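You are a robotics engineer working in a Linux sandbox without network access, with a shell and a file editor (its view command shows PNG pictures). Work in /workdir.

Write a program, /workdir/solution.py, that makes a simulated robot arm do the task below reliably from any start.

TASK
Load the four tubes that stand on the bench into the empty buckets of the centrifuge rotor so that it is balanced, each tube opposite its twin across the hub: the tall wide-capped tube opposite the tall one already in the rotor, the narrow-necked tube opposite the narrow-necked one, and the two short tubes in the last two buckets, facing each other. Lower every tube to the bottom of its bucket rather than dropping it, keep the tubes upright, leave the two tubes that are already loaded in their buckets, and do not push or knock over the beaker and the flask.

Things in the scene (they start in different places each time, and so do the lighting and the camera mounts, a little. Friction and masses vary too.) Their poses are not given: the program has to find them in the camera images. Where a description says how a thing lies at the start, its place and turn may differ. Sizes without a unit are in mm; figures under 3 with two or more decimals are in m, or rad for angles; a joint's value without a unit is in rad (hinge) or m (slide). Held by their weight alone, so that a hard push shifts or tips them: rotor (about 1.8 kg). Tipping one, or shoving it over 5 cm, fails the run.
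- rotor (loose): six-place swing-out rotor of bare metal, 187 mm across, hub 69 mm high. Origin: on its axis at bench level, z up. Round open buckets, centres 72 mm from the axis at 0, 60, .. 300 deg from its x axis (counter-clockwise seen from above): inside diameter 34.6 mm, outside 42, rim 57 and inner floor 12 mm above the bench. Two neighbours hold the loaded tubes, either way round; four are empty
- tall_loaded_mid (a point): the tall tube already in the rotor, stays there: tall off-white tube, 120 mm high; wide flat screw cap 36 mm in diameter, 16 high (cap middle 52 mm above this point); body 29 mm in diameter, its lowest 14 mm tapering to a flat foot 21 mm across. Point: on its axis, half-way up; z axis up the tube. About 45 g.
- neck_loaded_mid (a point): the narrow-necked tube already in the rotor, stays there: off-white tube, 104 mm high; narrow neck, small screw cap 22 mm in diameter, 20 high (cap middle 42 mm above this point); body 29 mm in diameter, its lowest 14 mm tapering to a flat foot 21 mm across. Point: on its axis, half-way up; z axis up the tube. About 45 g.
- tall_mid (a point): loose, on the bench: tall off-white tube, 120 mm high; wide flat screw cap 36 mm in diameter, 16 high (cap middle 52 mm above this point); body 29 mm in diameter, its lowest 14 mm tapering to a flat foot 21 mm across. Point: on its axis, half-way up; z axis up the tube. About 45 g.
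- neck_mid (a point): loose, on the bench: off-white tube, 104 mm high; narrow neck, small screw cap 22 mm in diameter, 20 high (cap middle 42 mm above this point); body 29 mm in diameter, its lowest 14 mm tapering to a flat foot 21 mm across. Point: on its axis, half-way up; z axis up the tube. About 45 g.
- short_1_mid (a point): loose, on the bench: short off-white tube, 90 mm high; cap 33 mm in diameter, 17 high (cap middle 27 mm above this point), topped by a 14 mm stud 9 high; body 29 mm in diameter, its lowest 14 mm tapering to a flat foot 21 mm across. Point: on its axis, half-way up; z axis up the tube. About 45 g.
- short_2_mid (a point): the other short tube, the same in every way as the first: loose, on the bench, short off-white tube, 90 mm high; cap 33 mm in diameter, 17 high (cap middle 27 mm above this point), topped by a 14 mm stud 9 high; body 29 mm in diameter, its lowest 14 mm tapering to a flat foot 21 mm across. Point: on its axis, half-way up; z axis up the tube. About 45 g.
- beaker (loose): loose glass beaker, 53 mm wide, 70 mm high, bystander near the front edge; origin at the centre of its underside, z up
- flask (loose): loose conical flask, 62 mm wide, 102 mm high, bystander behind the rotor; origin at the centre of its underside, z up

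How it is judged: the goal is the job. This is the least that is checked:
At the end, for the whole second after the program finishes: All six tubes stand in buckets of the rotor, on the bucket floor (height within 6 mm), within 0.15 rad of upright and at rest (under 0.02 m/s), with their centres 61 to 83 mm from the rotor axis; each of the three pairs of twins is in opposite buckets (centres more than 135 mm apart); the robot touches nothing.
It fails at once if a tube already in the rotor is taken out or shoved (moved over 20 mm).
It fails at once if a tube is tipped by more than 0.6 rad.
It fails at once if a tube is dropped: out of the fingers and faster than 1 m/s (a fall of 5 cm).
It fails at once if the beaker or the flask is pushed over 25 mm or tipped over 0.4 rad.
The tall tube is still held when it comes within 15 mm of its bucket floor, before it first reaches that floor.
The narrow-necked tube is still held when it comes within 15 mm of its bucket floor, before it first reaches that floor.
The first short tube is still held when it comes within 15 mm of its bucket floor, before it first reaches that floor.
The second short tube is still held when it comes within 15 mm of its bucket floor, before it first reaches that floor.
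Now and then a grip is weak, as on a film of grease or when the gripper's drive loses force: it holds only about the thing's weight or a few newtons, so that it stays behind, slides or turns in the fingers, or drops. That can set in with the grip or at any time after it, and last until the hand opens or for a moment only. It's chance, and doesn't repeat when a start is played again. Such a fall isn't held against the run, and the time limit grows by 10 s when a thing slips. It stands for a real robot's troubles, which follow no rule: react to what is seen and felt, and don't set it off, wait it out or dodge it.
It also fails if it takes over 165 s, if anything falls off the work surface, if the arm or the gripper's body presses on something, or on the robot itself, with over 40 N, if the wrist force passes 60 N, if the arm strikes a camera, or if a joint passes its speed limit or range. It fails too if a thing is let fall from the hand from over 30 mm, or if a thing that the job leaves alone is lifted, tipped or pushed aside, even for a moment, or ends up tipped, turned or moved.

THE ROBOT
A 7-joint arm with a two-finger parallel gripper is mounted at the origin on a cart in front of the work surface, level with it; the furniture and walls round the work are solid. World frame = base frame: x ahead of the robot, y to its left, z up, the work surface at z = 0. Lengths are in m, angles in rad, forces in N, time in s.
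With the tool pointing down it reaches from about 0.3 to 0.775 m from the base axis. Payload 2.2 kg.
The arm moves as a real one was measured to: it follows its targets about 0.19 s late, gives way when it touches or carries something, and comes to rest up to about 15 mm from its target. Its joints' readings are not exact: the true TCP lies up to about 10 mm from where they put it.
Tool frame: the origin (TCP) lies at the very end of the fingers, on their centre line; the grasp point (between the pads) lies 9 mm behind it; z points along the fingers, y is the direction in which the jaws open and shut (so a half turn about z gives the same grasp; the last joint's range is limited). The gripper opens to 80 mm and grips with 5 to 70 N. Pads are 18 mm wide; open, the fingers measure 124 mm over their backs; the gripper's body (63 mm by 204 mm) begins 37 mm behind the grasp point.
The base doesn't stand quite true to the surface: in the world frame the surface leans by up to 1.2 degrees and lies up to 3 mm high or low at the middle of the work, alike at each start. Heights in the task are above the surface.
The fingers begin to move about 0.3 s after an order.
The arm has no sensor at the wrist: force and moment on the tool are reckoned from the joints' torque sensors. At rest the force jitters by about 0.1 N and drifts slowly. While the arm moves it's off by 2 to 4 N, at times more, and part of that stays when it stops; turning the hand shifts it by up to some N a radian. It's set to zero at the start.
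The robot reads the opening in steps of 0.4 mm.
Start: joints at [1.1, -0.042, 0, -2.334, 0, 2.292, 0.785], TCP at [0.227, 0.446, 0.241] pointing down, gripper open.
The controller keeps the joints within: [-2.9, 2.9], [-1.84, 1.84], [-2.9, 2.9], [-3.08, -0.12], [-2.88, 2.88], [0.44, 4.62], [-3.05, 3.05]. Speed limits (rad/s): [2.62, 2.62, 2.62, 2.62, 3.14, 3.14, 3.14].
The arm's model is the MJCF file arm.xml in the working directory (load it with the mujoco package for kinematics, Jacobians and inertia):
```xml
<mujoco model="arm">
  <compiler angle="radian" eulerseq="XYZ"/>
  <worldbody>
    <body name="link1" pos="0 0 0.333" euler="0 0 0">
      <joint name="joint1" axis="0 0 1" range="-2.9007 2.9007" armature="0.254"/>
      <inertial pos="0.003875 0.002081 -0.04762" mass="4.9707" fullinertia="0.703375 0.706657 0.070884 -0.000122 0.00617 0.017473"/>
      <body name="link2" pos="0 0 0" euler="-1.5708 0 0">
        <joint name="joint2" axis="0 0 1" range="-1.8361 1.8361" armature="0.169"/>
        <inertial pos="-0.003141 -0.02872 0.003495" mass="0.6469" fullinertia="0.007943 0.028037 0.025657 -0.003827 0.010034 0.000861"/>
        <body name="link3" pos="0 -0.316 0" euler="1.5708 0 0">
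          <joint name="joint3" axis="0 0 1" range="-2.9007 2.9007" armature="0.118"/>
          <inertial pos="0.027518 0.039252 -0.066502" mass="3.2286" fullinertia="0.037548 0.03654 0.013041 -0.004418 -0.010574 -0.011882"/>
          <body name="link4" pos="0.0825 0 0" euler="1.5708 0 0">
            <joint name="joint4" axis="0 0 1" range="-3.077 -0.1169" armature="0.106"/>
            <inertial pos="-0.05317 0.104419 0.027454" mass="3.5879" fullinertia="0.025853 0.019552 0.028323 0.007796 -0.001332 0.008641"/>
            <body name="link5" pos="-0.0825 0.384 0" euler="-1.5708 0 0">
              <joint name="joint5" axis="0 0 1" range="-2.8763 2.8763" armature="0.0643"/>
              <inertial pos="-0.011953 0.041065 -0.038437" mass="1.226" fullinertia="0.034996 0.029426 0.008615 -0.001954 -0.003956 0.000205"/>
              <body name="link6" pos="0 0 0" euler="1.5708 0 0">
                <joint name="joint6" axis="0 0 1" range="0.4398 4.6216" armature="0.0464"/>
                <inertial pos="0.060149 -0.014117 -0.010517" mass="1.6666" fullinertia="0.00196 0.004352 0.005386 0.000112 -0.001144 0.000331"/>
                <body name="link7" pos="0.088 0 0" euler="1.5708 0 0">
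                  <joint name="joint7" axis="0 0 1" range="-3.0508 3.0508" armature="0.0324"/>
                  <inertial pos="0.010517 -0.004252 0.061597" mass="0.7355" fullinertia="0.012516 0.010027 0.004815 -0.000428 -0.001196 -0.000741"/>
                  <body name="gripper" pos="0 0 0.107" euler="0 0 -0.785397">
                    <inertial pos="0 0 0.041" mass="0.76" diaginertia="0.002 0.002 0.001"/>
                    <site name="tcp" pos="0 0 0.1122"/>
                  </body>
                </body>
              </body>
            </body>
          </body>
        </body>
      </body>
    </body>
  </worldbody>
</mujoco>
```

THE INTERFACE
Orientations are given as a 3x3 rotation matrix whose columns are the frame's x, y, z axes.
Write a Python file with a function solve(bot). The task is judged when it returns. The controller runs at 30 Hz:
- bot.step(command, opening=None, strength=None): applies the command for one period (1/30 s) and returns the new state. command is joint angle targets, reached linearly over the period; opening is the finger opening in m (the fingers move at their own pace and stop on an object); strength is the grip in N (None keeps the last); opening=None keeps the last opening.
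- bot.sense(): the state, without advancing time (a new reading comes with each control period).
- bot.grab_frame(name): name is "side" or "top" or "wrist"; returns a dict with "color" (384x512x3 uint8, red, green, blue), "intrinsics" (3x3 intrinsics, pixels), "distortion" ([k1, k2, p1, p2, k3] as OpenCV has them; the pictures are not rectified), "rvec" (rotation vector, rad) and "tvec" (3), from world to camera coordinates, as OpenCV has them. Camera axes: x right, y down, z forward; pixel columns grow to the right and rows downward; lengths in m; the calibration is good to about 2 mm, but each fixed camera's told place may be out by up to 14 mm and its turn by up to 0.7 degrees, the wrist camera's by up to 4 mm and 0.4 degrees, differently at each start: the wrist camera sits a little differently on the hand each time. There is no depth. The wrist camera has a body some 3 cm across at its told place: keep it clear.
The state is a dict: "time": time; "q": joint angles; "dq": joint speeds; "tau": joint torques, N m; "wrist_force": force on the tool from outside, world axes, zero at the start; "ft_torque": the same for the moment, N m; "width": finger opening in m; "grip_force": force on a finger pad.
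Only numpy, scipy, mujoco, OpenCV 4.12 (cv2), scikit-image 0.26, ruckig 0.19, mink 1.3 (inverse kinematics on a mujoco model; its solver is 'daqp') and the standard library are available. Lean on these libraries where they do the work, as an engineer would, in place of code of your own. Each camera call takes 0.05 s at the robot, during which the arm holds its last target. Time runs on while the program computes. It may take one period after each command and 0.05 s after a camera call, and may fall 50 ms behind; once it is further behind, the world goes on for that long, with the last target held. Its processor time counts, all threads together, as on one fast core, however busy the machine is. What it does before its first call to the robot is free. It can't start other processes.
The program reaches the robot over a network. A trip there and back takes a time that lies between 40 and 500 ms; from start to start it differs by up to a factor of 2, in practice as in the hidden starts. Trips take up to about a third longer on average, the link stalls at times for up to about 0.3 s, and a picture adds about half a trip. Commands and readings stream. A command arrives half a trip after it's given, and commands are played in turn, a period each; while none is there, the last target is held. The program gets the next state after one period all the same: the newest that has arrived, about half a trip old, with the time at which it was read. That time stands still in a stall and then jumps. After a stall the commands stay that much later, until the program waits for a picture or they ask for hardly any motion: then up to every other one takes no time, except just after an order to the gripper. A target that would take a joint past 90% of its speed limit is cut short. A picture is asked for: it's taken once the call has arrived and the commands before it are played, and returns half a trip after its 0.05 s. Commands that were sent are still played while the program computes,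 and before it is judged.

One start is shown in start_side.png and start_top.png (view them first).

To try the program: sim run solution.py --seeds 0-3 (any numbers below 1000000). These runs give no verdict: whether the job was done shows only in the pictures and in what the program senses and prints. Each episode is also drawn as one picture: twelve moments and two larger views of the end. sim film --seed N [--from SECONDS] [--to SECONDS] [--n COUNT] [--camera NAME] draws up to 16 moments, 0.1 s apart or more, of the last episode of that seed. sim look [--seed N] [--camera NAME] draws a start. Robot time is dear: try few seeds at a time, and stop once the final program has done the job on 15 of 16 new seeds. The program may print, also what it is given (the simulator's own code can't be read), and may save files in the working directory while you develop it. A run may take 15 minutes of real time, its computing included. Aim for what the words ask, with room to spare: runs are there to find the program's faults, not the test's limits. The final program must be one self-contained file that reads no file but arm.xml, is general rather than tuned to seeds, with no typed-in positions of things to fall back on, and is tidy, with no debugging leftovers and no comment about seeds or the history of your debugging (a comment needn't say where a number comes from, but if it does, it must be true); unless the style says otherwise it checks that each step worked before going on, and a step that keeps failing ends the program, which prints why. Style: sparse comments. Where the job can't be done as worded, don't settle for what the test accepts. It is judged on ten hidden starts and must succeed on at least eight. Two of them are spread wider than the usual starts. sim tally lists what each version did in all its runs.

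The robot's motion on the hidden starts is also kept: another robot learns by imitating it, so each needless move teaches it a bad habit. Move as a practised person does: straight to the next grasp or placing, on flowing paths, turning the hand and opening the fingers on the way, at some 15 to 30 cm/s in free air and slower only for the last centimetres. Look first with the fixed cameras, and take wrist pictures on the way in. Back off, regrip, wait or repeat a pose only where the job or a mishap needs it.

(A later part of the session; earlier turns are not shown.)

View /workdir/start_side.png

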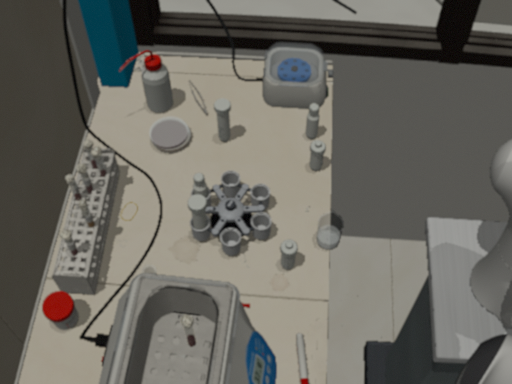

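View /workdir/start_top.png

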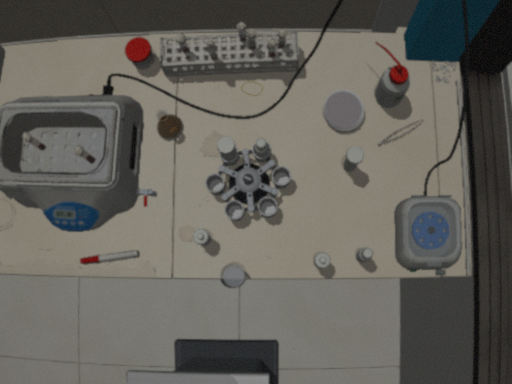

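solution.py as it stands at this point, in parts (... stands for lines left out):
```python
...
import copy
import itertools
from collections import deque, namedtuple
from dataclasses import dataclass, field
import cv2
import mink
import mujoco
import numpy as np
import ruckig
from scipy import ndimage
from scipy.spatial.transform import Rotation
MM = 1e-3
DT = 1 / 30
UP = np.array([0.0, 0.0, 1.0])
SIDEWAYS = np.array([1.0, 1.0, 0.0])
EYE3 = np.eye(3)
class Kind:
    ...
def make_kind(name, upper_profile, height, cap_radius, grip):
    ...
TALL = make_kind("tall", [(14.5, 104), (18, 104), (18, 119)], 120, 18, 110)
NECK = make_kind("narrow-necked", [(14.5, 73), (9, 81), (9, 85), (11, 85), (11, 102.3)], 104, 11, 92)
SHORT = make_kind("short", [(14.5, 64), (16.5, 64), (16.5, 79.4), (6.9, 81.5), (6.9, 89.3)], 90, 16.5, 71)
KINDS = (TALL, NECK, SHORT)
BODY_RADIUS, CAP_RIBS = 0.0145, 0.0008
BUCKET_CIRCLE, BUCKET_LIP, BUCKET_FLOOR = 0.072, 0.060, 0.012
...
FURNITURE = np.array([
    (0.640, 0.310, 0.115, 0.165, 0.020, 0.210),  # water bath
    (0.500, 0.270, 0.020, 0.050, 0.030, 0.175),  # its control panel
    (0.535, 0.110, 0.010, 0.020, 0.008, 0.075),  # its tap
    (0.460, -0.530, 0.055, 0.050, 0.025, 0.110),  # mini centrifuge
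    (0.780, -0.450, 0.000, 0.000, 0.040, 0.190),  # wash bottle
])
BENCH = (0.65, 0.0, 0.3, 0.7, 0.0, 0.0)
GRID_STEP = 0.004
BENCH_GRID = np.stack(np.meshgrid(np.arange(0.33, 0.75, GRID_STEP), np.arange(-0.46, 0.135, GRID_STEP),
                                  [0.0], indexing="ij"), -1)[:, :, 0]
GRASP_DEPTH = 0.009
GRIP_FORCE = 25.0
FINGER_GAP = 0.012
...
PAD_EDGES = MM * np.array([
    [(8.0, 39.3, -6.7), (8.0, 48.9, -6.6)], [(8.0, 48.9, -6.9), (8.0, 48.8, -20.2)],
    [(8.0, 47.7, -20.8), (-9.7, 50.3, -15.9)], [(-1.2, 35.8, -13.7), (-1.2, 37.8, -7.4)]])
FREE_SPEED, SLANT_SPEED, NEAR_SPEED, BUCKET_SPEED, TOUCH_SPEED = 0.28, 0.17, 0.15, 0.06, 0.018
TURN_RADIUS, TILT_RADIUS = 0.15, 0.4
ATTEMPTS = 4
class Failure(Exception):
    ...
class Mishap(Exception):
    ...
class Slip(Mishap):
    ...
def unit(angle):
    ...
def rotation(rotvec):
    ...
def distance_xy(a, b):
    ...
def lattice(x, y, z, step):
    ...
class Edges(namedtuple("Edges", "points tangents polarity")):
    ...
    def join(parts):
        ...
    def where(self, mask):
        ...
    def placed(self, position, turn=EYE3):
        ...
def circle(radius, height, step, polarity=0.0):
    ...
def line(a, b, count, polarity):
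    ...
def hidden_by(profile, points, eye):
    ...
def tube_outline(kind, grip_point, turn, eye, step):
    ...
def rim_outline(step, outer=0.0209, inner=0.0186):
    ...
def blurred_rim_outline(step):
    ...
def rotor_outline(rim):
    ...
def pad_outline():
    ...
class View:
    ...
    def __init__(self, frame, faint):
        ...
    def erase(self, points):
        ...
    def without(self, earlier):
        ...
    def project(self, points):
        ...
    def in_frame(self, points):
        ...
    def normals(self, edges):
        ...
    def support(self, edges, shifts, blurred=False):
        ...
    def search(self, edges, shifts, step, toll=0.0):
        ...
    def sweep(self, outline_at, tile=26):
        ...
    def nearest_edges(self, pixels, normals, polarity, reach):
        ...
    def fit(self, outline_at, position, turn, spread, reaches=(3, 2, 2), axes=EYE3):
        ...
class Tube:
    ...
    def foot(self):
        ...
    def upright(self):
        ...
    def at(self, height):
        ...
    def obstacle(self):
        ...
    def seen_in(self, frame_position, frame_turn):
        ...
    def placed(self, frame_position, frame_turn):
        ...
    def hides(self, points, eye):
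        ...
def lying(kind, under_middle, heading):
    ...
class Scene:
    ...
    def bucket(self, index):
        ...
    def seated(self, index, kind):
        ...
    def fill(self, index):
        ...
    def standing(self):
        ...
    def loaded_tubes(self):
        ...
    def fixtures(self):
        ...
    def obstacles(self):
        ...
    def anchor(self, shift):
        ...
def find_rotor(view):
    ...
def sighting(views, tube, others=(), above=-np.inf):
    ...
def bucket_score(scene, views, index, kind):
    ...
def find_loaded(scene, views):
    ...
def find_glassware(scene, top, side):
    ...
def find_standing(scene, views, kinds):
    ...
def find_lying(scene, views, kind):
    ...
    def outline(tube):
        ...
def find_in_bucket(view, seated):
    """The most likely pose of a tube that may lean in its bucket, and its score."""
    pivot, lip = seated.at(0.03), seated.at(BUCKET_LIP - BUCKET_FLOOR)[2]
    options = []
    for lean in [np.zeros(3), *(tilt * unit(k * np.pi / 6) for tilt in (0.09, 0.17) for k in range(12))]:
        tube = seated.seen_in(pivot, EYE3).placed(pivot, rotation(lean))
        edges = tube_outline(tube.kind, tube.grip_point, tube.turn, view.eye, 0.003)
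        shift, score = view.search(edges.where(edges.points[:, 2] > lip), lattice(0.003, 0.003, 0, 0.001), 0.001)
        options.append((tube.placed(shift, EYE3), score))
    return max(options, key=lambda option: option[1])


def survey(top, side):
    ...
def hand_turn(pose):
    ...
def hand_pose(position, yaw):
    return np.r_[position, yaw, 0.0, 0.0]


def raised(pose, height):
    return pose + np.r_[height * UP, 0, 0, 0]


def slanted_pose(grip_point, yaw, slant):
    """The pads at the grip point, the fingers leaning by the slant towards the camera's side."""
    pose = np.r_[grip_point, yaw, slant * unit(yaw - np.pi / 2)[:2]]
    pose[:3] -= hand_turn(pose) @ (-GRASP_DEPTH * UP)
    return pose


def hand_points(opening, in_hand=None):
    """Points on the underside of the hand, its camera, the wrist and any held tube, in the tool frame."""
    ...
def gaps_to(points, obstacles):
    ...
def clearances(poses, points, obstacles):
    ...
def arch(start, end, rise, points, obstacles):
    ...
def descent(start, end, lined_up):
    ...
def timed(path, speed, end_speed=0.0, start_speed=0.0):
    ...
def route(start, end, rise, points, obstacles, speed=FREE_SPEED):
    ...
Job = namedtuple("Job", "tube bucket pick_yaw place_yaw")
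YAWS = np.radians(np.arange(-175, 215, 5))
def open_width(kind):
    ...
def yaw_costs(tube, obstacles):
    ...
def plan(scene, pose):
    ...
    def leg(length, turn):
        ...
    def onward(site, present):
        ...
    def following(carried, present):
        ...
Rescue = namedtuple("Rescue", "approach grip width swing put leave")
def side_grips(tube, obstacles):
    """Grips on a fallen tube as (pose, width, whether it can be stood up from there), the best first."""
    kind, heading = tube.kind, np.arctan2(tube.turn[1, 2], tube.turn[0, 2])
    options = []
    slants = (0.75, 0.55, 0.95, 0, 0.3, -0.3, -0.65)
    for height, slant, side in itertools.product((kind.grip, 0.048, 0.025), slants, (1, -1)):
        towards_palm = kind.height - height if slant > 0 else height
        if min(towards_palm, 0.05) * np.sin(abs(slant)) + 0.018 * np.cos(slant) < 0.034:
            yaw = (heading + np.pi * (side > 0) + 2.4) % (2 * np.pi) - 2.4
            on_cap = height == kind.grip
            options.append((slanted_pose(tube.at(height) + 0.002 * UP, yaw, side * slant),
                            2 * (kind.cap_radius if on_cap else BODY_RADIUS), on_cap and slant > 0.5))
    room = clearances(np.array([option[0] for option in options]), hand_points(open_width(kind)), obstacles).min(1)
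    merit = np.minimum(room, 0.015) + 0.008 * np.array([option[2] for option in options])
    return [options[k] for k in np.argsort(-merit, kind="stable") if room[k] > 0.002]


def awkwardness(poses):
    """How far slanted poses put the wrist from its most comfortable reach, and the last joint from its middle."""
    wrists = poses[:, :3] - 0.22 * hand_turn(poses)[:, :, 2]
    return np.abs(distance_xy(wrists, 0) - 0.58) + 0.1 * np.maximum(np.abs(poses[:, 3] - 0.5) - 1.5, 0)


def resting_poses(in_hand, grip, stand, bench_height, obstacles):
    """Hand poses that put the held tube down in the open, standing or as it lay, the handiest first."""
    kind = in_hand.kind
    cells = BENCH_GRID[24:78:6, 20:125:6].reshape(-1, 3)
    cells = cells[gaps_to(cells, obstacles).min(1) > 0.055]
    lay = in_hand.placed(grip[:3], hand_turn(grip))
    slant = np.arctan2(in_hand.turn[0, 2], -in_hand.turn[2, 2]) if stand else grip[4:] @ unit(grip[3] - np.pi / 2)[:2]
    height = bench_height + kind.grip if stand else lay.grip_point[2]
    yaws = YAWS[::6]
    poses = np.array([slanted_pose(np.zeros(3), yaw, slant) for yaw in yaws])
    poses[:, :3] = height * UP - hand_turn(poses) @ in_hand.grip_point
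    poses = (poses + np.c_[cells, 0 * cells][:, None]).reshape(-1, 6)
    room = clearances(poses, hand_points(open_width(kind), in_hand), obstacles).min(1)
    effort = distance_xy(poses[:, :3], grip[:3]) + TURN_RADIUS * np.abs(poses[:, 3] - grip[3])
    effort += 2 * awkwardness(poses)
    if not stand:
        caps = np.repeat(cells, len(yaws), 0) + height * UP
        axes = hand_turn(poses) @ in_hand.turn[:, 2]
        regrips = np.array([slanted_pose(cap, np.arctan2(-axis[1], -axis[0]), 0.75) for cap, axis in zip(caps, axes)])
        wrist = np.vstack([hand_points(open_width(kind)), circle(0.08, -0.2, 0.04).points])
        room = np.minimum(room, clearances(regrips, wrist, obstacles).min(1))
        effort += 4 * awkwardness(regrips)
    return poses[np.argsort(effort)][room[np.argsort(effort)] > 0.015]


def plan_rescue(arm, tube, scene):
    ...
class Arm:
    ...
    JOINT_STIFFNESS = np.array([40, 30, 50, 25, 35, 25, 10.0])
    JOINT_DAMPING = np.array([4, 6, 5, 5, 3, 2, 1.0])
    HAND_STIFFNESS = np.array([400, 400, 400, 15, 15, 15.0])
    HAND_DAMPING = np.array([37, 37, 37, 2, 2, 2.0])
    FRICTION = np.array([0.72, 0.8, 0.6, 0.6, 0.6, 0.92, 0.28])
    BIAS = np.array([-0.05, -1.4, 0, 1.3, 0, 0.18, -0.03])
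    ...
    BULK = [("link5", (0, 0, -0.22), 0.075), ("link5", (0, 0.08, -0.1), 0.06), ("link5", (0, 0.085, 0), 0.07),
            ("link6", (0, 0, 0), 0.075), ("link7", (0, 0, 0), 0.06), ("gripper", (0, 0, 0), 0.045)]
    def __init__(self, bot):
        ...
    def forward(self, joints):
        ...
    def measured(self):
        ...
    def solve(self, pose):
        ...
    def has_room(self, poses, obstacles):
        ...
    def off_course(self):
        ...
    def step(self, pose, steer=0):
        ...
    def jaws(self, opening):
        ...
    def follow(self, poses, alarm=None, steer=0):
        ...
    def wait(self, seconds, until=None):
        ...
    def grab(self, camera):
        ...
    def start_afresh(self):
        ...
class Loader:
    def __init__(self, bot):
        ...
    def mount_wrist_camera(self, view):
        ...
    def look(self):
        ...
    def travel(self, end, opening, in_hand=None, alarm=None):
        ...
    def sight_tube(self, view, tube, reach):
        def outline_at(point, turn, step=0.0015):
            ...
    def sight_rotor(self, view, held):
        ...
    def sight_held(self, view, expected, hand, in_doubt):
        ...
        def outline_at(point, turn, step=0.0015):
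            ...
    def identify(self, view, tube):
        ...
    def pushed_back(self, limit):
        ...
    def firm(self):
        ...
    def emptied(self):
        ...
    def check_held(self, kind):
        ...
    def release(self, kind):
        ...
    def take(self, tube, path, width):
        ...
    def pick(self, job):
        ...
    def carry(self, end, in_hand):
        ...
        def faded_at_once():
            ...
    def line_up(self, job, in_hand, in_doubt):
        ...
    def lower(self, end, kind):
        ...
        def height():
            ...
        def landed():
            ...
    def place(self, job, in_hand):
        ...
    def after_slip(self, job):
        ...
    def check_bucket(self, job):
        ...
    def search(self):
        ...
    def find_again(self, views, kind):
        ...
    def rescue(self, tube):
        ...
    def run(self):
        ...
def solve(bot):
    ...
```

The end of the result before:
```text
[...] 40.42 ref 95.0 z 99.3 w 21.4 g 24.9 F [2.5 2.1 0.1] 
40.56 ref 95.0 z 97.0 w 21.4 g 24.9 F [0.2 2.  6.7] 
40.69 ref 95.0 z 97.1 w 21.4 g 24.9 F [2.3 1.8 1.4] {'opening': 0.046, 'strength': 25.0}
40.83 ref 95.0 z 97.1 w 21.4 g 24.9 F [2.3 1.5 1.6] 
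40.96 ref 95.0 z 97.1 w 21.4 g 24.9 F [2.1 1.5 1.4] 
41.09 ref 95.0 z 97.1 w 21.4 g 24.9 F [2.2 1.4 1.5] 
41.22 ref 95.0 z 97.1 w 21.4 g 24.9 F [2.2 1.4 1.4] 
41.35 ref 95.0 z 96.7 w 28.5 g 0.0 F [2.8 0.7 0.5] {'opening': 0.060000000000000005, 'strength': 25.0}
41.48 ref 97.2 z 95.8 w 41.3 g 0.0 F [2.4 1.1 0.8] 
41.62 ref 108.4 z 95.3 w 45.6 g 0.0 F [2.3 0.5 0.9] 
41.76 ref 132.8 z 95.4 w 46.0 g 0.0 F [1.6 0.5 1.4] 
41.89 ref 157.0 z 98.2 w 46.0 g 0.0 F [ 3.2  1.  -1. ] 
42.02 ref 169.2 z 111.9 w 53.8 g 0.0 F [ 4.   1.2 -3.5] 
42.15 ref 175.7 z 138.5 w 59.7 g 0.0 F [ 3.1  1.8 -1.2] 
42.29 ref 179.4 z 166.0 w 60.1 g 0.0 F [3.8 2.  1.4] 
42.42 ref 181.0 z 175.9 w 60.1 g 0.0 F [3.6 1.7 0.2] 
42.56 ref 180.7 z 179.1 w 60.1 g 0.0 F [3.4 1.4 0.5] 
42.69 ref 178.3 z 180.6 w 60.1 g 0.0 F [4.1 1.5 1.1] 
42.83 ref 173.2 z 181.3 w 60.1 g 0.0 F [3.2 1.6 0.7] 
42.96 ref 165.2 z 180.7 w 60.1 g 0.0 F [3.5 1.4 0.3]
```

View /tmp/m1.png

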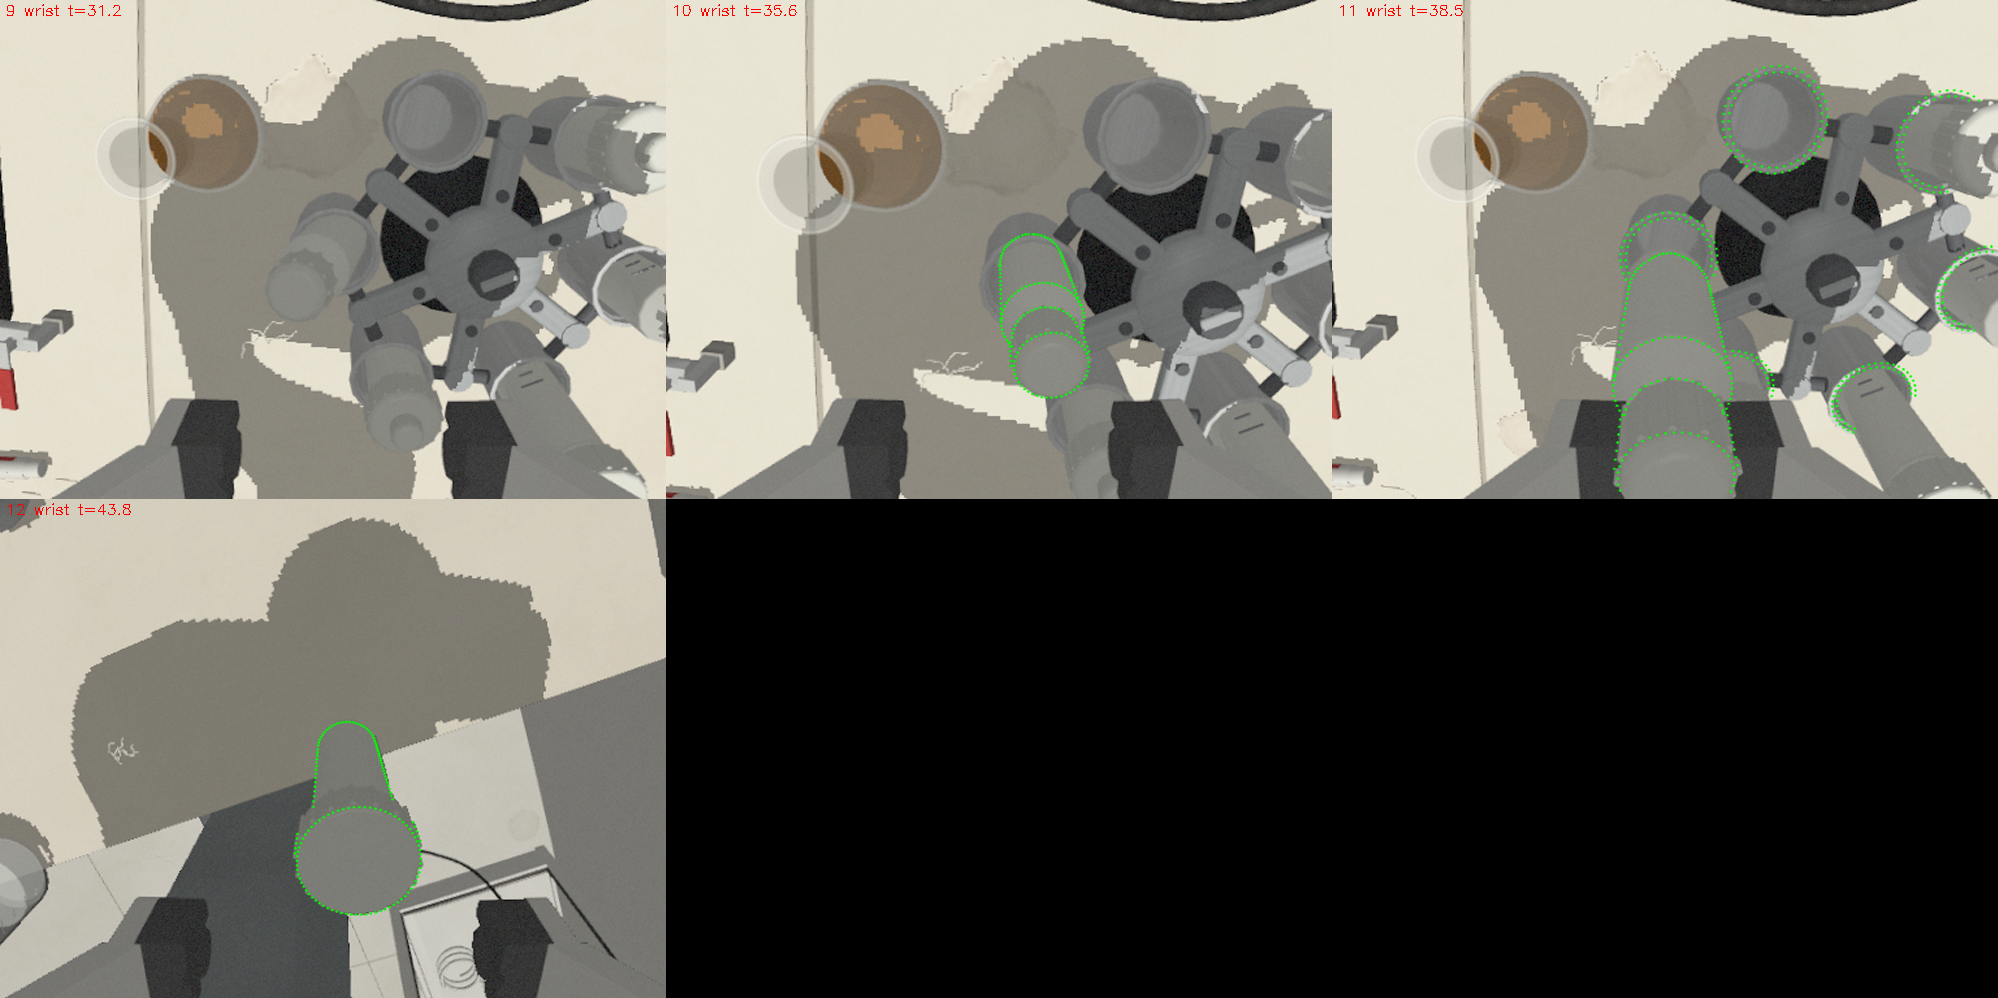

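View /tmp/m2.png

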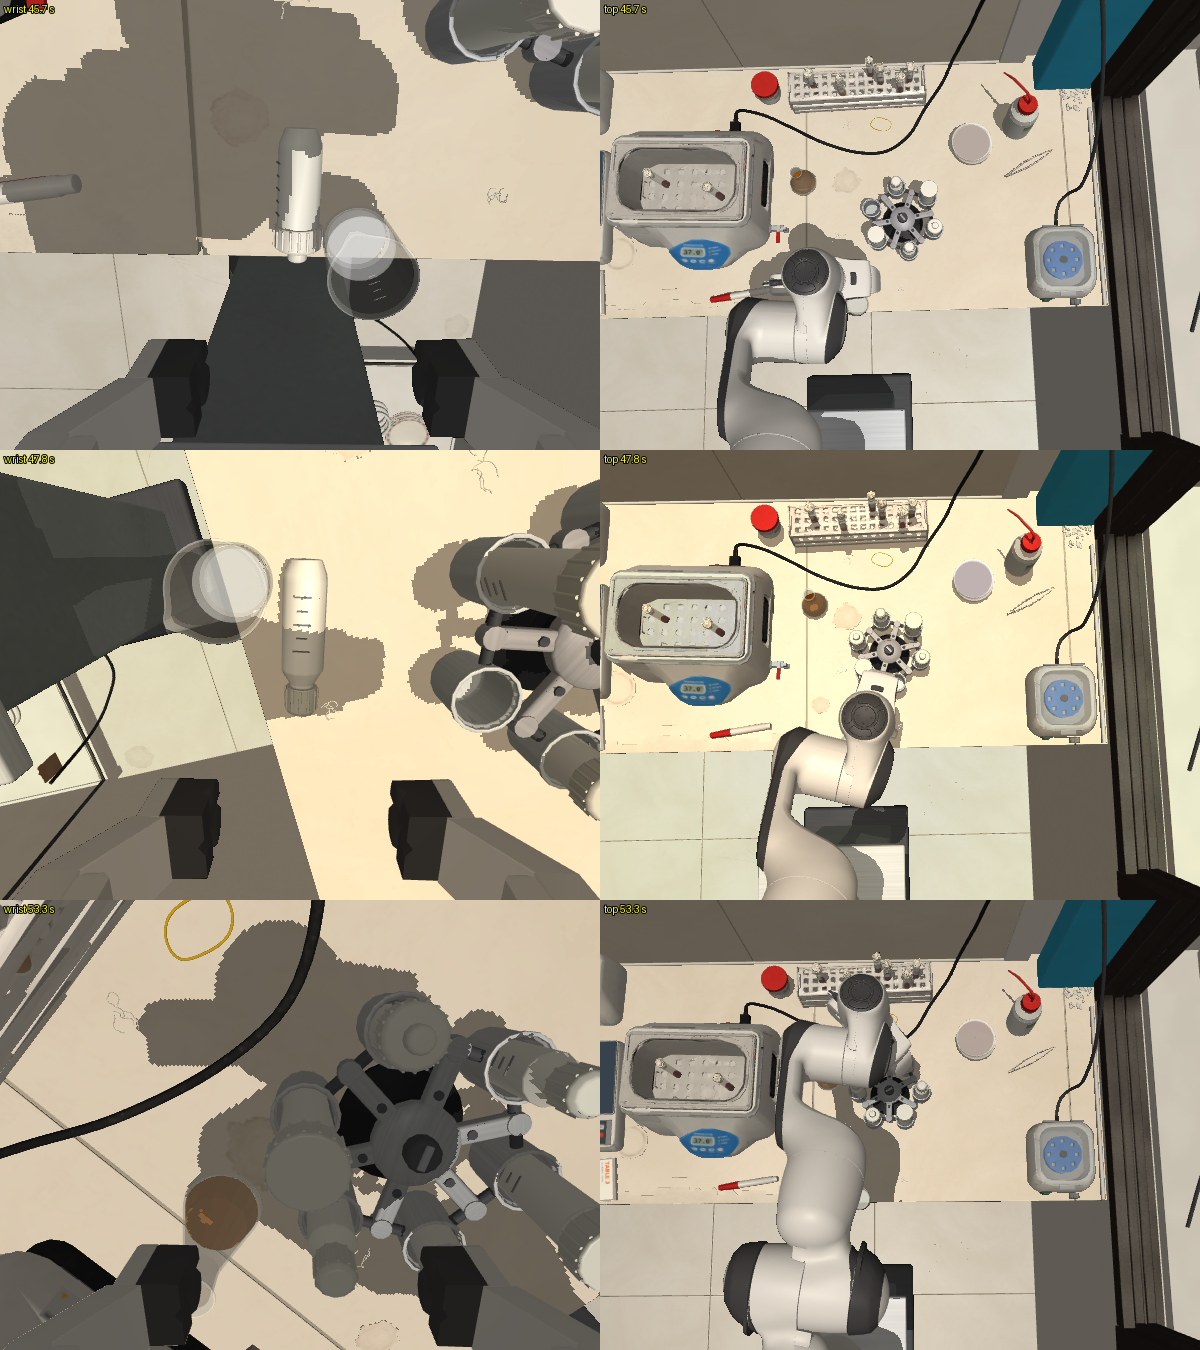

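```bash
cd /workdir && cat dev/replay.py; cat dev/t9.py
```

```text
import sys,time,pickle,glob,os,io,contextlib;sys.path.insert(0,'.')
import solution as S
from solution import *
np.set_printoptions(precision=2,suppress=True,linewidth=200)
def replay(fn):
    L=pickle.load(open(fn,'rb'));fr=iter(L['frames'])
    if any(f[0]!='wrist' for f in L['frames'][3:]) or len(L['frames']) not in (11,12): return False
    class B:
        st=dict(L['frames'][0][3]);n=0
        def sense(s): return s.st
        def grab_frame(s,n): _,f,s.n,st=next(fr);s.st=dict(st);return f
    b=B()
    def step(s,pose,steer=0):
        s.pose=pose;s.state=st=dict(s.state)
        if s.order.get('opening')==0:
            g=next(x[2] for x in L['steps'][b.n:] if x[2]['grip_force']>20);st.update(g);s.frozen=True
        elif s.order: st.update(width=s.order['opening'],grip_force=0.)
        s.order={}
        if not getattr(s,'frozen',0): st['q']=s.solve(pose)
    Arm.step=step;g=Arm.grab
    def grab(s,c): s.frozen=False;return g(s,c)
    Arm.grab=grab
    try: Loader(b).run()
    except (Failure,StopIteration) as e: print('END',repr(e))
    Arm.grab=g;return True
ERR={};IM=[];sh=Loader.sight_held;vi=View.__init__
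def vinit(s,f,a): vi(s,f,a);s.img=f['color']
View.__init__=vinit
def spy(s,view,exp,hand,d):
    t=sh(s,view,exp,hand,d)
    with contextlib.redirect_stdout(io.StringIO()):
      for sw,sl,dd in ((0,0,0),(0,0,1),(.12,0,1),(-.12,0,1),(.2,0,1),(0,.008,1),(0,.008,0),(.12,0,0),(.2,0,0)):
        e2=Tube(exp.kind,exp.grip_point-sl*hand[:,2],rotation(sw*hand[:,1])@exp.turn)
        ERR.setdefault((sw,sl,dd),[]).append(np.linalg.norm(sh(s,view,e2,hand,dd).foot-exp.foot)*1e3)
    I=cv2.resize(view.img[140:,156:356,::-1],None,fx=2.5,fy=2.5,interpolation=cv2.INTER_CUBIC);I=np.clip((I.astype(float)-np.percentile(I,15)*.7)*255/(np.percentile(I,90)*1.1-np.percentile(I,15)*.7),0,255).astype(np.uint8)
    for T,c in ((exp,(0,0,255)),(t,(0,255,0))):
        for u in (view.project(tube_outline(T.kind,T.grip_point,T.turn,view.eye,.003).points)-[156,140]+.5)*2.5: cv2.circle(I,tuple((u*8).astype(int)),8,c,-1,cv2.LINE_AA,3)
    IM.append((np.linalg.norm(t.foot-exp.foot),I));return t
Loader.sight_held=spy
for fn in sorted(glob.glob('data/run_*.pkl'),key=os.path.getmtime):
    o=io.StringIO()
    with contextlib.redirect_stdout(o): ok=replay(fn)
    if ok: print(fn);print('\n'.join(l for l in o.getvalue().splitlines() if l.startswith(('tube',' held',' rotor','END','Mis'))).replace('\n ',' | '))
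print('foot error pct 50/80/95/100');[print(k,np.percentile(v,[50,80,95,100])) for k,v in ERR.items()]
IM=[i for _,i in sorted(IM,key=lambda a:-a[0])[:8]];cv2.imwrite('/tmp/m.png',np.vstack([np.hstack(IM[:4]),np.hstack(IM[4:])]))
import sys,time,pickle,glob,os;sys.path.insert(0,'.')
from solution import *
import collections
np.set_printoptions(precision=2,suppress=True,linewidth=170)
rng=np.random.default_rng(0);res=collections.Counter()
class B:
    def sense(s): return D['state']
for f in sorted(glob.glob('data/cap_*.pkl')):
    D=pickle.load(open(f,'rb'));sc=survey(*[View(D[n],4.) for n in ('top','side')]);sc.doubt=0
    for t0 in sc.loose[:3]:
        sc2=copy.deepcopy(sc);sc2.loose=[];k=next(i for i in sc.wanted if sc.wanted[i] is t0.kind)
        for i in sc.wanted:
            if i!=k: sc2.loaded[i]=sc.wanted[i]
        while True:
            p=t0.foot+rng.uniform(0,.6)*(sc.bucket(k)-t0.foot)+rng.normal(0,.04,3);p[2]=0
            tube=lying(t0.kind,p,rng.uniform(-np.pi,np.pi))
            pts=np.array([tube.at(h) for h in np.linspace(0,t0.kind.height,6)])
            if gaps_to(pts,sc2.obstacles()).min()>.015 and p[0]>.37: break
        out=[];t=time.time()
        for n in range(3):
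            arm=Arm(B());goal=hand_pose(tube.at(.05)*SIDEWAYS+.18*UP,0.5)
            for u in np.linspace(0,1,40): q=arm.solve(arm.pose+u*(goal-arm.pose))
            arm.pose,arm.joints=goal,q
            try: mv=plan_rescue(arm,tube,sc2)
            except Failure: out.append('fail' if side_grips(tube,sc2.obstacles()) else 'nogrip');break
            tube=tube.seen_in(mv.grip[:3],hand_turn(mv.grip)).placed(mv.put[:3],hand_turn(mv.put))
            out.append('stand' if tube.upright else 'lay')
            if tube.upright: assert tube.turn[2,2]>.9999 and abs(tube.foot[2])<1e-3;break
        res[tuple(out)]+=1;print(p[:2],out,round(time.time()-t,1),end=' | ')
print(res)
```

```bash
cd /workdir && cat > dev/t13.py <<'EOF'
import sys,time,pickle,glob,os;sys.path.insert(0,'.')
from solution import *
import solution as S, collections
np.set_printoptions(precision=3,suppress=True,linewidth=170)
why=collections.Counter()
def has_room(self,poses,obstacles):
    ok=_hr(self,poses,obstacles)
    if not ok:
        joints=self.joints;low,high=self.model.jnt_range.T
        for i,pose in enumerate(poses[::3]):
            before,joints=joints,self.solve(pose);missed=np.linalg.norm(self.forward(joints)[0]-pose[:3])
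            c=[self.data.body(n).xpos+self.data.body(n).xmat.reshape(3,3)@at for n,at,_ in self.BULK]
            g=gaps_to(np.array(c),obstacles)-np.array([r for *_,r in self.BULK])[:,None]
            m=np.minimum(joints-low,high-joints)
            r='missed' if missed>=.002 else f'bulk{np.unravel_index(g.argmin(),g.shape)[0]}-o{np.unravel_index(g.argmin(),g.shape)[1]}' if g.min()<=0 else f'lim{m.argmin()+1}' if m.min()<=.12 else 'fast' if np.abs(joints-before).max()>=.2 else None
            if r: why[('in ' if len(poses)<N[0]+5 or not N[1] else 'put ')+r]+=1;break
        self.configuration.update(self.joints)
    if ok and not N[1]: N[:]=len(poses),1
    return ok
_hr=Arm.has_room;Arm.has_room=has_room;N=[0,0]
_route=S.route
def route(s,e,rise,*a):
    if rise==0: N[:]=0,0
    return _route(s,e,rise,*a)
S.route=route
def attempt(tube,sc,state,verbose=False):
    class B:
        def sense(s): return state
    out=[];t=time.process_time();why.clear()
    for n in range(3):
        arm=Arm(B());heading=np.arctan2(tube.turn[1,2],tube.turn[0,2]);yaw=np.clip(.5+(heading-.5+np.pi/2)%np.pi-np.pi/2,-1.5,2.5)
        goal=hand_pose(tube.at(.05)*SIDEWAYS+.18*UP,yaw)
        for u in np.linspace(0,1,40): q=arm.solve(arm.pose+u*(goal-arm.pose))
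        arm.pose,arm.joints=goal,q
        try: mv=plan_rescue(arm,tube,sc)
        except Failure: out.append('fail' if side_grips(tube,sc.obstacles()) else 'nogrip');break
        tube=tube.seen_in(mv.grip[:3],hand_turn(mv.grip)).placed(mv.put[:3],hand_turn(mv.put))
        out.append('stand' if tube.upright else 'lay')
        if tube.upright: break
    if out[-1]!='stand' or verbose: print(tube.kind.name,tube.at(.05)[:2],tube.turn[:2,2],out,round(time.process_time()-t,1),dict(why))
    return tuple(out)
for h,kind in (('f726c9',SHORT),('1c01b1',NECK)):
    L=pickle.load(open(f'data/run_{h}.pkl','rb'));F=L['frames'];sc=survey(View(F[1][1],4.),View(F[2][1],4.));old=sc.hub.copy()
    rot=[f for f in L['fits'] if f[5]=='placed' and F[f[0]][0]=='wrist'][-1];sc.anchor(rot[4][0]-old);sc.loose=[]
    k=next(i for i in sc.wanted if sc.wanted[i] is kind)
    for i in sc.wanted:
        if i!=k: sc.loaded[i]=sc.wanted[i]
    f=max([f for f in L['fits'] if f[0]==len(F)-1],key=lambda f:f[4][2]);tube=Tube(kind,*f[4][:2])
    print(sc.glassware[-1],tube.foot,tube.at(kind.height))
    attempt(tube,sc,F[0][3],True)
if len(sys.argv)>1:
  rng=np.random.default_rng(0);res=collections.Counter()
  for f in sorted(glob.glob('data/cap_*.pkl')):
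    D=pickle.load(open(f,'rb'));sc=survey(*[View(D[n],4.) for n in ('top','side')]);sc.doubt=0
    for t0 in sc.loose:
        sc2=copy.deepcopy(sc);sc2.loose=[];k=next(i for i in sc.wanted if sc.wanted[i] is t0.kind)
        for i in sc.wanted:
            if i!=k: sc2.loaded[i]=sc.wanted[i]
        while True:
            p=t0.foot+rng.uniform(0,.6)*(sc.bucket(k)-t0.foot)+rng.normal(0,.04,3);p[2]=0
            tube=lying(t0.kind,p,rng.uniform(-np.pi,np.pi))
            pts=np.array([tube.at(h) for h in np.linspace(0,t0.kind.height,6)])
            if gaps_to(pts,sc2.obstacles()).min()>.015 and p[0]>.37: break
        res[attempt(tube,sc2,D['state'])]+=1
  print(res)
EOF
time python dev/t13.py all
```

```text
[ 0.37  -0.078  0.     0.     0.032  0.072] [ 0.454 -0.023  0.017] [ 0.364 -0.023  0.02 ]
short [ 0.404 -0.023] [-0.999 -0.007] ['fail'] 0.4 {'in bulk2-o0': 2}
[ 0.369 -0.064  0.     0.     0.032  0.072] [ 0.417 -0.055  0.02 ] [ 0.391 -0.156  0.02 ]
narrow-necked [ 0.405 -0.104] [-0.243 -0.97 ] ['nogrip'] 0.0 {}
tall [ 0.652 -0.405] [-0.573  0.818] ['lay', 'lay', 'lay'] 1.3 {'in bulk2-o10': 12}
narrow-necked [0.45  0.025] [-0.947 -0.321] ['fail'] 0.2 {'in fast': 2, 'in lim7': 2}
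short [ 0.455 -0.204] [ 0.999 -0.001] ['fail'] 0.1 {'in lim7': 1, 'in fast': 1}
short [ 0.606 -0.341] [-0.997 -0.062] ['nogrip'] 0.0 {}
short [ 0.501 -0.269] [ 0.732 -0.68 ] ['nogrip'] 0.0 {}
tall [0.461 0.083] [-0.497 -0.867] ['nogrip'] 0.0 {}
short [ 0.63  -0.325] [-0.573  0.818] ['lay', 'lay', 'lay'] 1.7 {'in lim7': 1, 'put bulk2-o13': 2, 'in bulk2-o11': 12}
short [ 0.409 -0.226] [-0.357  0.933] ['nogrip'] 0.0 {}
narrow-necked [ 0.66  -0.304] [-0.996 -0.087] ['lay', 'lay', 'lay'] 1.0 {'in bulk2-o10': 6, 'in lim7': 6}
tall [0.511 0.032] [-0.854 -0.518] ['nogrip'] 0.0 {}
narrow-necked [0.5   0.069] [ 0.888 -0.459] ['nogrip'] 0.0 {}
tall [ 0.626 -0.084] [-0.804  0.593] ['nogrip'] 0.0 {}
narrow-necked [ 0.574 -0.422] [-0.087  0.996] ['lay', 'lay', 'lay'] 1.5 {'put lim7': 1, 'in bulk2-o10': 7, 'in bulk2-o13': 8}
short [ 0.575 -0.279] [0.936 0.349] ['nogrip'] 0.0 {}
short [0.476 0.015] [0.892 0.45 ] ['nogrip'] 0.0 {}
narrow-necked [ 0.498 -0.177] [ 0.679 -0.734] ['nogrip'] 0.0 {}
short [ 0.46  -0.024] [ 0.273 -0.961] ['nogrip'] 0.0 {}
tall [ 0.592 -0.23 ] [0.691 0.722] ['nogrip'] 0.0 {}
narrow-necked [0.534 0.039] [ 0.879 -0.477] ['nogrip'] 0.0 {}
tall [ 0.525 -0.027] [ 0.616 -0.787] ['fail'] 0.9 {'put bulk2-o14': 1}
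short [ 0.462 -0.296] [ 0.75 -0.66] ['nogrip'] 0.0 {}
short [ 0.469 -0.317] [0.994 0.105] ['nogrip'] 0.0 {}
narrow-necked [ 0.614 -0.207] [-0.411 -0.912] ['nogrip'] 0.0 {}
short [ 0.427 -0.298] [-0.577  0.816] ['nogrip'] 0.0 {}
short [ 0.381 -0.272] [-0.567  0.823] ['fail'] 0.3 {'in fast': 7, 'in missed': 1}
tall [ 0.583 -0.372] [-0.066 -0.997] ['fail'] 1.5 {'in bulk2-o10': 1, 'put bulk2-o0': 1, 'put lim7': 1}
narrow-necked [ 0.486 -0.079] [ 0.908 -0.419] ['fail'] 0.8 {'in fast': 2, 'in missed': 1}
narrow-necked [0.542 0.039] [-1.    0.03] ['nogrip'] 0.0 {}
short [ 0.606 -0.301] [-0.573  0.818] ['lay', 'lay', 'lay'] 1.2 {'in bulk2-o10': 12}
short [0.457 0.022] [-0.958 -0.283] ['fail'] 0.3 {'in fast': 6}
short [ 0.496 -0.094] [0.503 0.863] ['nogrip'] 0.0 {}
narrow-necked [ 0.616 -0.334] [0.675 0.738] ['fail'] 0.8 {'put lim7': 1}
short [ 0.515 -0.264] [-0.787  0.616] ['nogrip'] 0.0 {}
short [ 0.481 -0.167] [0.994 0.106] ['nogrip'] 0.0 {}
narrow-necked [ 0.642 -0.366] [-0.574  0.819] ['lay', 'lay', 'lay'] 1.3 {'in lim7': 1, 'in bulk2-o10': 12}
short [0.415 0.009] [-0.522 -0.852] ['nogrip'] 0.0 {}
Counter({('nogrip',): 22, ('lay', 'stand'): 14, ('stand',): 10, ('fail',): 8, ('lay', 'lay', 'lay'): 6, ('lay', 'lay', 'stand'): 4})

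real	0m52.845s
user	0m52.592s
sys	0m0.558s
```

```bash
cd /workdir && cp solution.py dev/solution_v14.py && python - <<'EOF'
s = open('solution.py').read()
def rep(a, b):
    global s
    assert s.count(a) == 1, (s.count(a), a)
    s = s.replace(a, b)
rep('''def slanted_pose(grip_point, yaw, slant):
    """The pads at the grip point, the fingers leaning by the slant towards the camera's side."""
    pose = np.r_[grip_point, yaw, slant * unit(yaw - np.pi / 2)[:2]]
''', '''def slanted_pose(grip_point, yaw, slant, roll=0.0):
    """The pads at the grip point, the fingers leaning by the slant towards the camera's side."""
    pose = np.r_[grip_point, yaw, (slant * unit(yaw - np.pi / 2) + roll * unit(yaw))[:2]]
''')
a=s.index('    slants = (0.75, 0.55'); b=s.index('def awkwardness')
s=s[:a]+'''    heights, slants = (kind.grip, 0.058, 0.04, 0.023), (0.75, 0.55, 0.95, 0, 0.3, -0.3, -0.55, -0.8)
    for roll, height, slant, side in itertools.product((0, 0.2, -0.2), heights, slants, (1, -1)):
        towards_palm = kind.height - height if slant > 0 else height
        if min(towards_palm, 0.05) * np.sin(abs(slant)) + 0.018 * np.cos(slant) < 0.034:
            yaw = (heading + np.pi * (side > 0) + 2.4) % (2 * np.pi) - 2.4
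            on_cap = height == kind.grip
            pose = slanted_pose(tube.at(height) + (0.002 + 0.015 * abs(roll)) * UP, yaw, side * slant, roll)
            options.append((pose, 2 * (kind.cap_radius if on_cap else BODY_RADIUS), on_cap and slant > 0.5 and not roll))
            bonuses.append(0.008 * options[-1][2] - 0.04 * abs(roll))
    room = clearances(np.array([option[0] for option in options]), hand_points(open_width(kind)), obstacles).min(1)
    merit = np.minimum(room, 0.015) + bonuses
    return [options[k] for k in np.argsort(-merit, kind="stable") if room[k] > 0.002][:30]


'''+s[b:]
rep('''    options = []
    heights''','''    options, bonuses = [], []
    heights''')
rep('''        wrist = np.vstack([hand_points(open_width(kind)), circle(0.08, -0.2, 0.04).points])
        room = np.minimum(room, clearances(regrips, wrist, obstacles).min(1))
''','''        wrist = np.vstack([hand_points(open_width(kind)), circle(0.08, -0.2, 0.04).points, circle(0.14, -0.24, 0.05).points])
        room = np.minimum(room, clearances(regrips, wrist, obstacles).min(1))
''')
open('solution.py','w').write(s)
EOF
time python dev/t13.py all
```

```text
[ 0.37  -0.078  0.     0.     0.032  0.072] [ 0.454 -0.023  0.017] [ 0.364 -0.023  0.02 ]
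short [ 0.404 -0.023] [-0.999 -0.007] ['fail'] 2.3 {'put bulk2-o10': 1}
[ 0.369 -0.064  0.     0.     0.032  0.072] [ 0.417 -0.055  0.02 ] [ 0.391 -0.156  0.02 ]
narrow-necked [ 0.426 -0.284] [ 0. -0.] ['lay', 'stand'] 0.6 {'in missed': 7, 'in fast': 1}
tall [ 0.652 -0.405] [-0.573  0.818] ['lay', 'lay', 'lay'] 1.1 {'in bulk2-o10': 12}
narrow-necked [0.45  0.025] [-0.947 -0.321] ['fail'] 0.4 {'in fast': 7, 'in lim7': 2, 'in missed': 1, 'in lim4': 2}
short [ 0.455 -0.204] [ 0.999 -0.001] ['fail'] 0.4 {'in missed': 2, 'in fast': 8, 'in lim7': 2}
short [ 0.606 -0.341] [-0.997 -0.062] ['nogrip'] 0.1 {}
tall [0.461 0.083] [-0.497 -0.867] ['fail'] 0.6 {'in lim7': 2, 'put fast': 6, 'in fast': 1}
short [ 0.63  -0.325] [-0.573  0.818] ['lay', 'lay', 'lay'] 1.6 {'in lim7': 1, 'in bulk2-o11': 12}
short [ 0.409 -0.226] [-0.357  0.933] ['fail'] 0.2 {'in bulk4-o3': 2}
narrow-necked [ 0.66  -0.304] [-0.996 -0.087] ['lay', 'lay', 'lay'] 1.1 {'in bulk2-o10': 6, 'in lim7': 6}
tall [0.511 0.032] [-0.854 -0.518] ['nogrip'] 0.0 {}
narrow-necked [0.5   0.069] [ 0.888 -0.459] ['nogrip'] 0.1 {}
tall [ 0.387 -0.265] [ 0.988 -0.149] ['fail'] 3.4 {'in fast': 8, 'in missed': 1, 'in lim7': 1, 'put fast': 1}
short [ 0.443 -0.296] [-0.818 -0.573] ['lay', 'lay', 'lay'] 1.5 {'in fast': 3, 'in missed': 7, 'in lim7': 2}
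short [ 0.443 -0.296] [-0.818 -0.573] ['lay', 'lay', 'lay'] 1.7 {'in fast': 9, 'in missed': 7, 'in lim7': 8}
tall [ 0.626 -0.084] [-0.804  0.593] ['fail'] 0.4 {'in missed': 3, 'in fast': 1}
narrow-necked [ 0.6   -0.418] [0.423 0.906] ['lay', 'lay', 'lay'] 1.0 {'in bulk2-o10': 10, 'in bulk2-o11': 2}
short [ 0.575 -0.279] [0.936 0.349] ['nogrip'] 0.0 {}
narrow-necked [ 0.498 -0.177] [ 0.679 -0.734] ['nogrip'] 0.1 {}
tall [ 0.592 -0.23 ] [0.691 0.722] ['fail'] 1.0 {'put missed': 4, 'put fast': 1}
narrow-necked [0.534 0.039] [ 0.879 -0.477] ['nogrip'] 0.1 {}
tall [ 0.525 -0.027] [ 0.616 -0.787] ['fail'] 2.6 {'put missed': 1, 'put lim7': 1, 'in bulk4-o0': 2, 'in bulk2-o0': 4, 'in missed': 4}
short [ 0.462 -0.296] [ 0.75 -0.66] ['nogrip'] 0.1 {}
short [ 0.469 -0.317] [0.994 0.105] ['fail'] 0.2 {'in fast': 2, 'in lim7': 2}
narrow-necked [ 0.614 -0.207] [-0.411 -0.912] ['nogrip'] 0.0 {}
short [ 0.427 -0.298] [-0.577  0.816] ['nogrip'] 0.0 {}
tall [ 0.583 -0.372] [-0.066 -0.997] ['fail'] 4.0 {'in bulk2-o10': 4, 'put bulk2-o0': 1, 'put lim7': 1}
narrow-necked [ 0.486 -0.079] [ 0.908 -0.419] ['fail'] 2.7 {'in fast': 10, 'in missed': 2, 'in bulk5-o7': 1}
narrow-necked [0.542 0.039] [-1.    0.03] ['nogrip'] 0.1 {}
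short [ 0.606 -0.301] [-0.573  0.818] ['lay', 'lay', 'lay'] 1.4 {'in bulk2-o10': 12}
short [0.457 0.022] [-0.958 -0.283] ['fail'] 1.9 {'in fast': 11, 'in missed': 1, 'put fast': 7, 'put lim4': 5}
short [ 0.476 -0.377] [-0.087  0.996] ['lay', 'lay', 'lay'] 1.5 {'in bulk2-o0': 2, 'in lim7': 2, 'in bulk4-o0': 1, 'in bulk2-o7': 12}
narrow-necked [ 0.46  -0.284] [-0.819 -0.574] ['lay', 'lay', 'lay'] 3.5 {'in bulk4-o3': 6, 'put lim7': 1, 'put fast': 2, 'in missed': 6, 'in lim7': 4, 'in fast': 2}
short [ 0.515 -0.264] [-0.787  0.616] ['nogrip'] 0.0 {}
short [ 0.481 -0.167] [0.994 0.106] ['nogrip'] 0.0 {}
short [0.415 0.009] [-0.522 -0.852] ['nogrip'] 0.0 {}
Counter({('lay', 'stand'): 18, ('nogrip',): 13, ('fail',): 12, ('stand',): 10, ('lay', 'lay', 'lay'): 9, ('lay', 'lay', 'stand'): 2})

real	1m15.900s
user	1m14.914s
sys	0m1.393s
```

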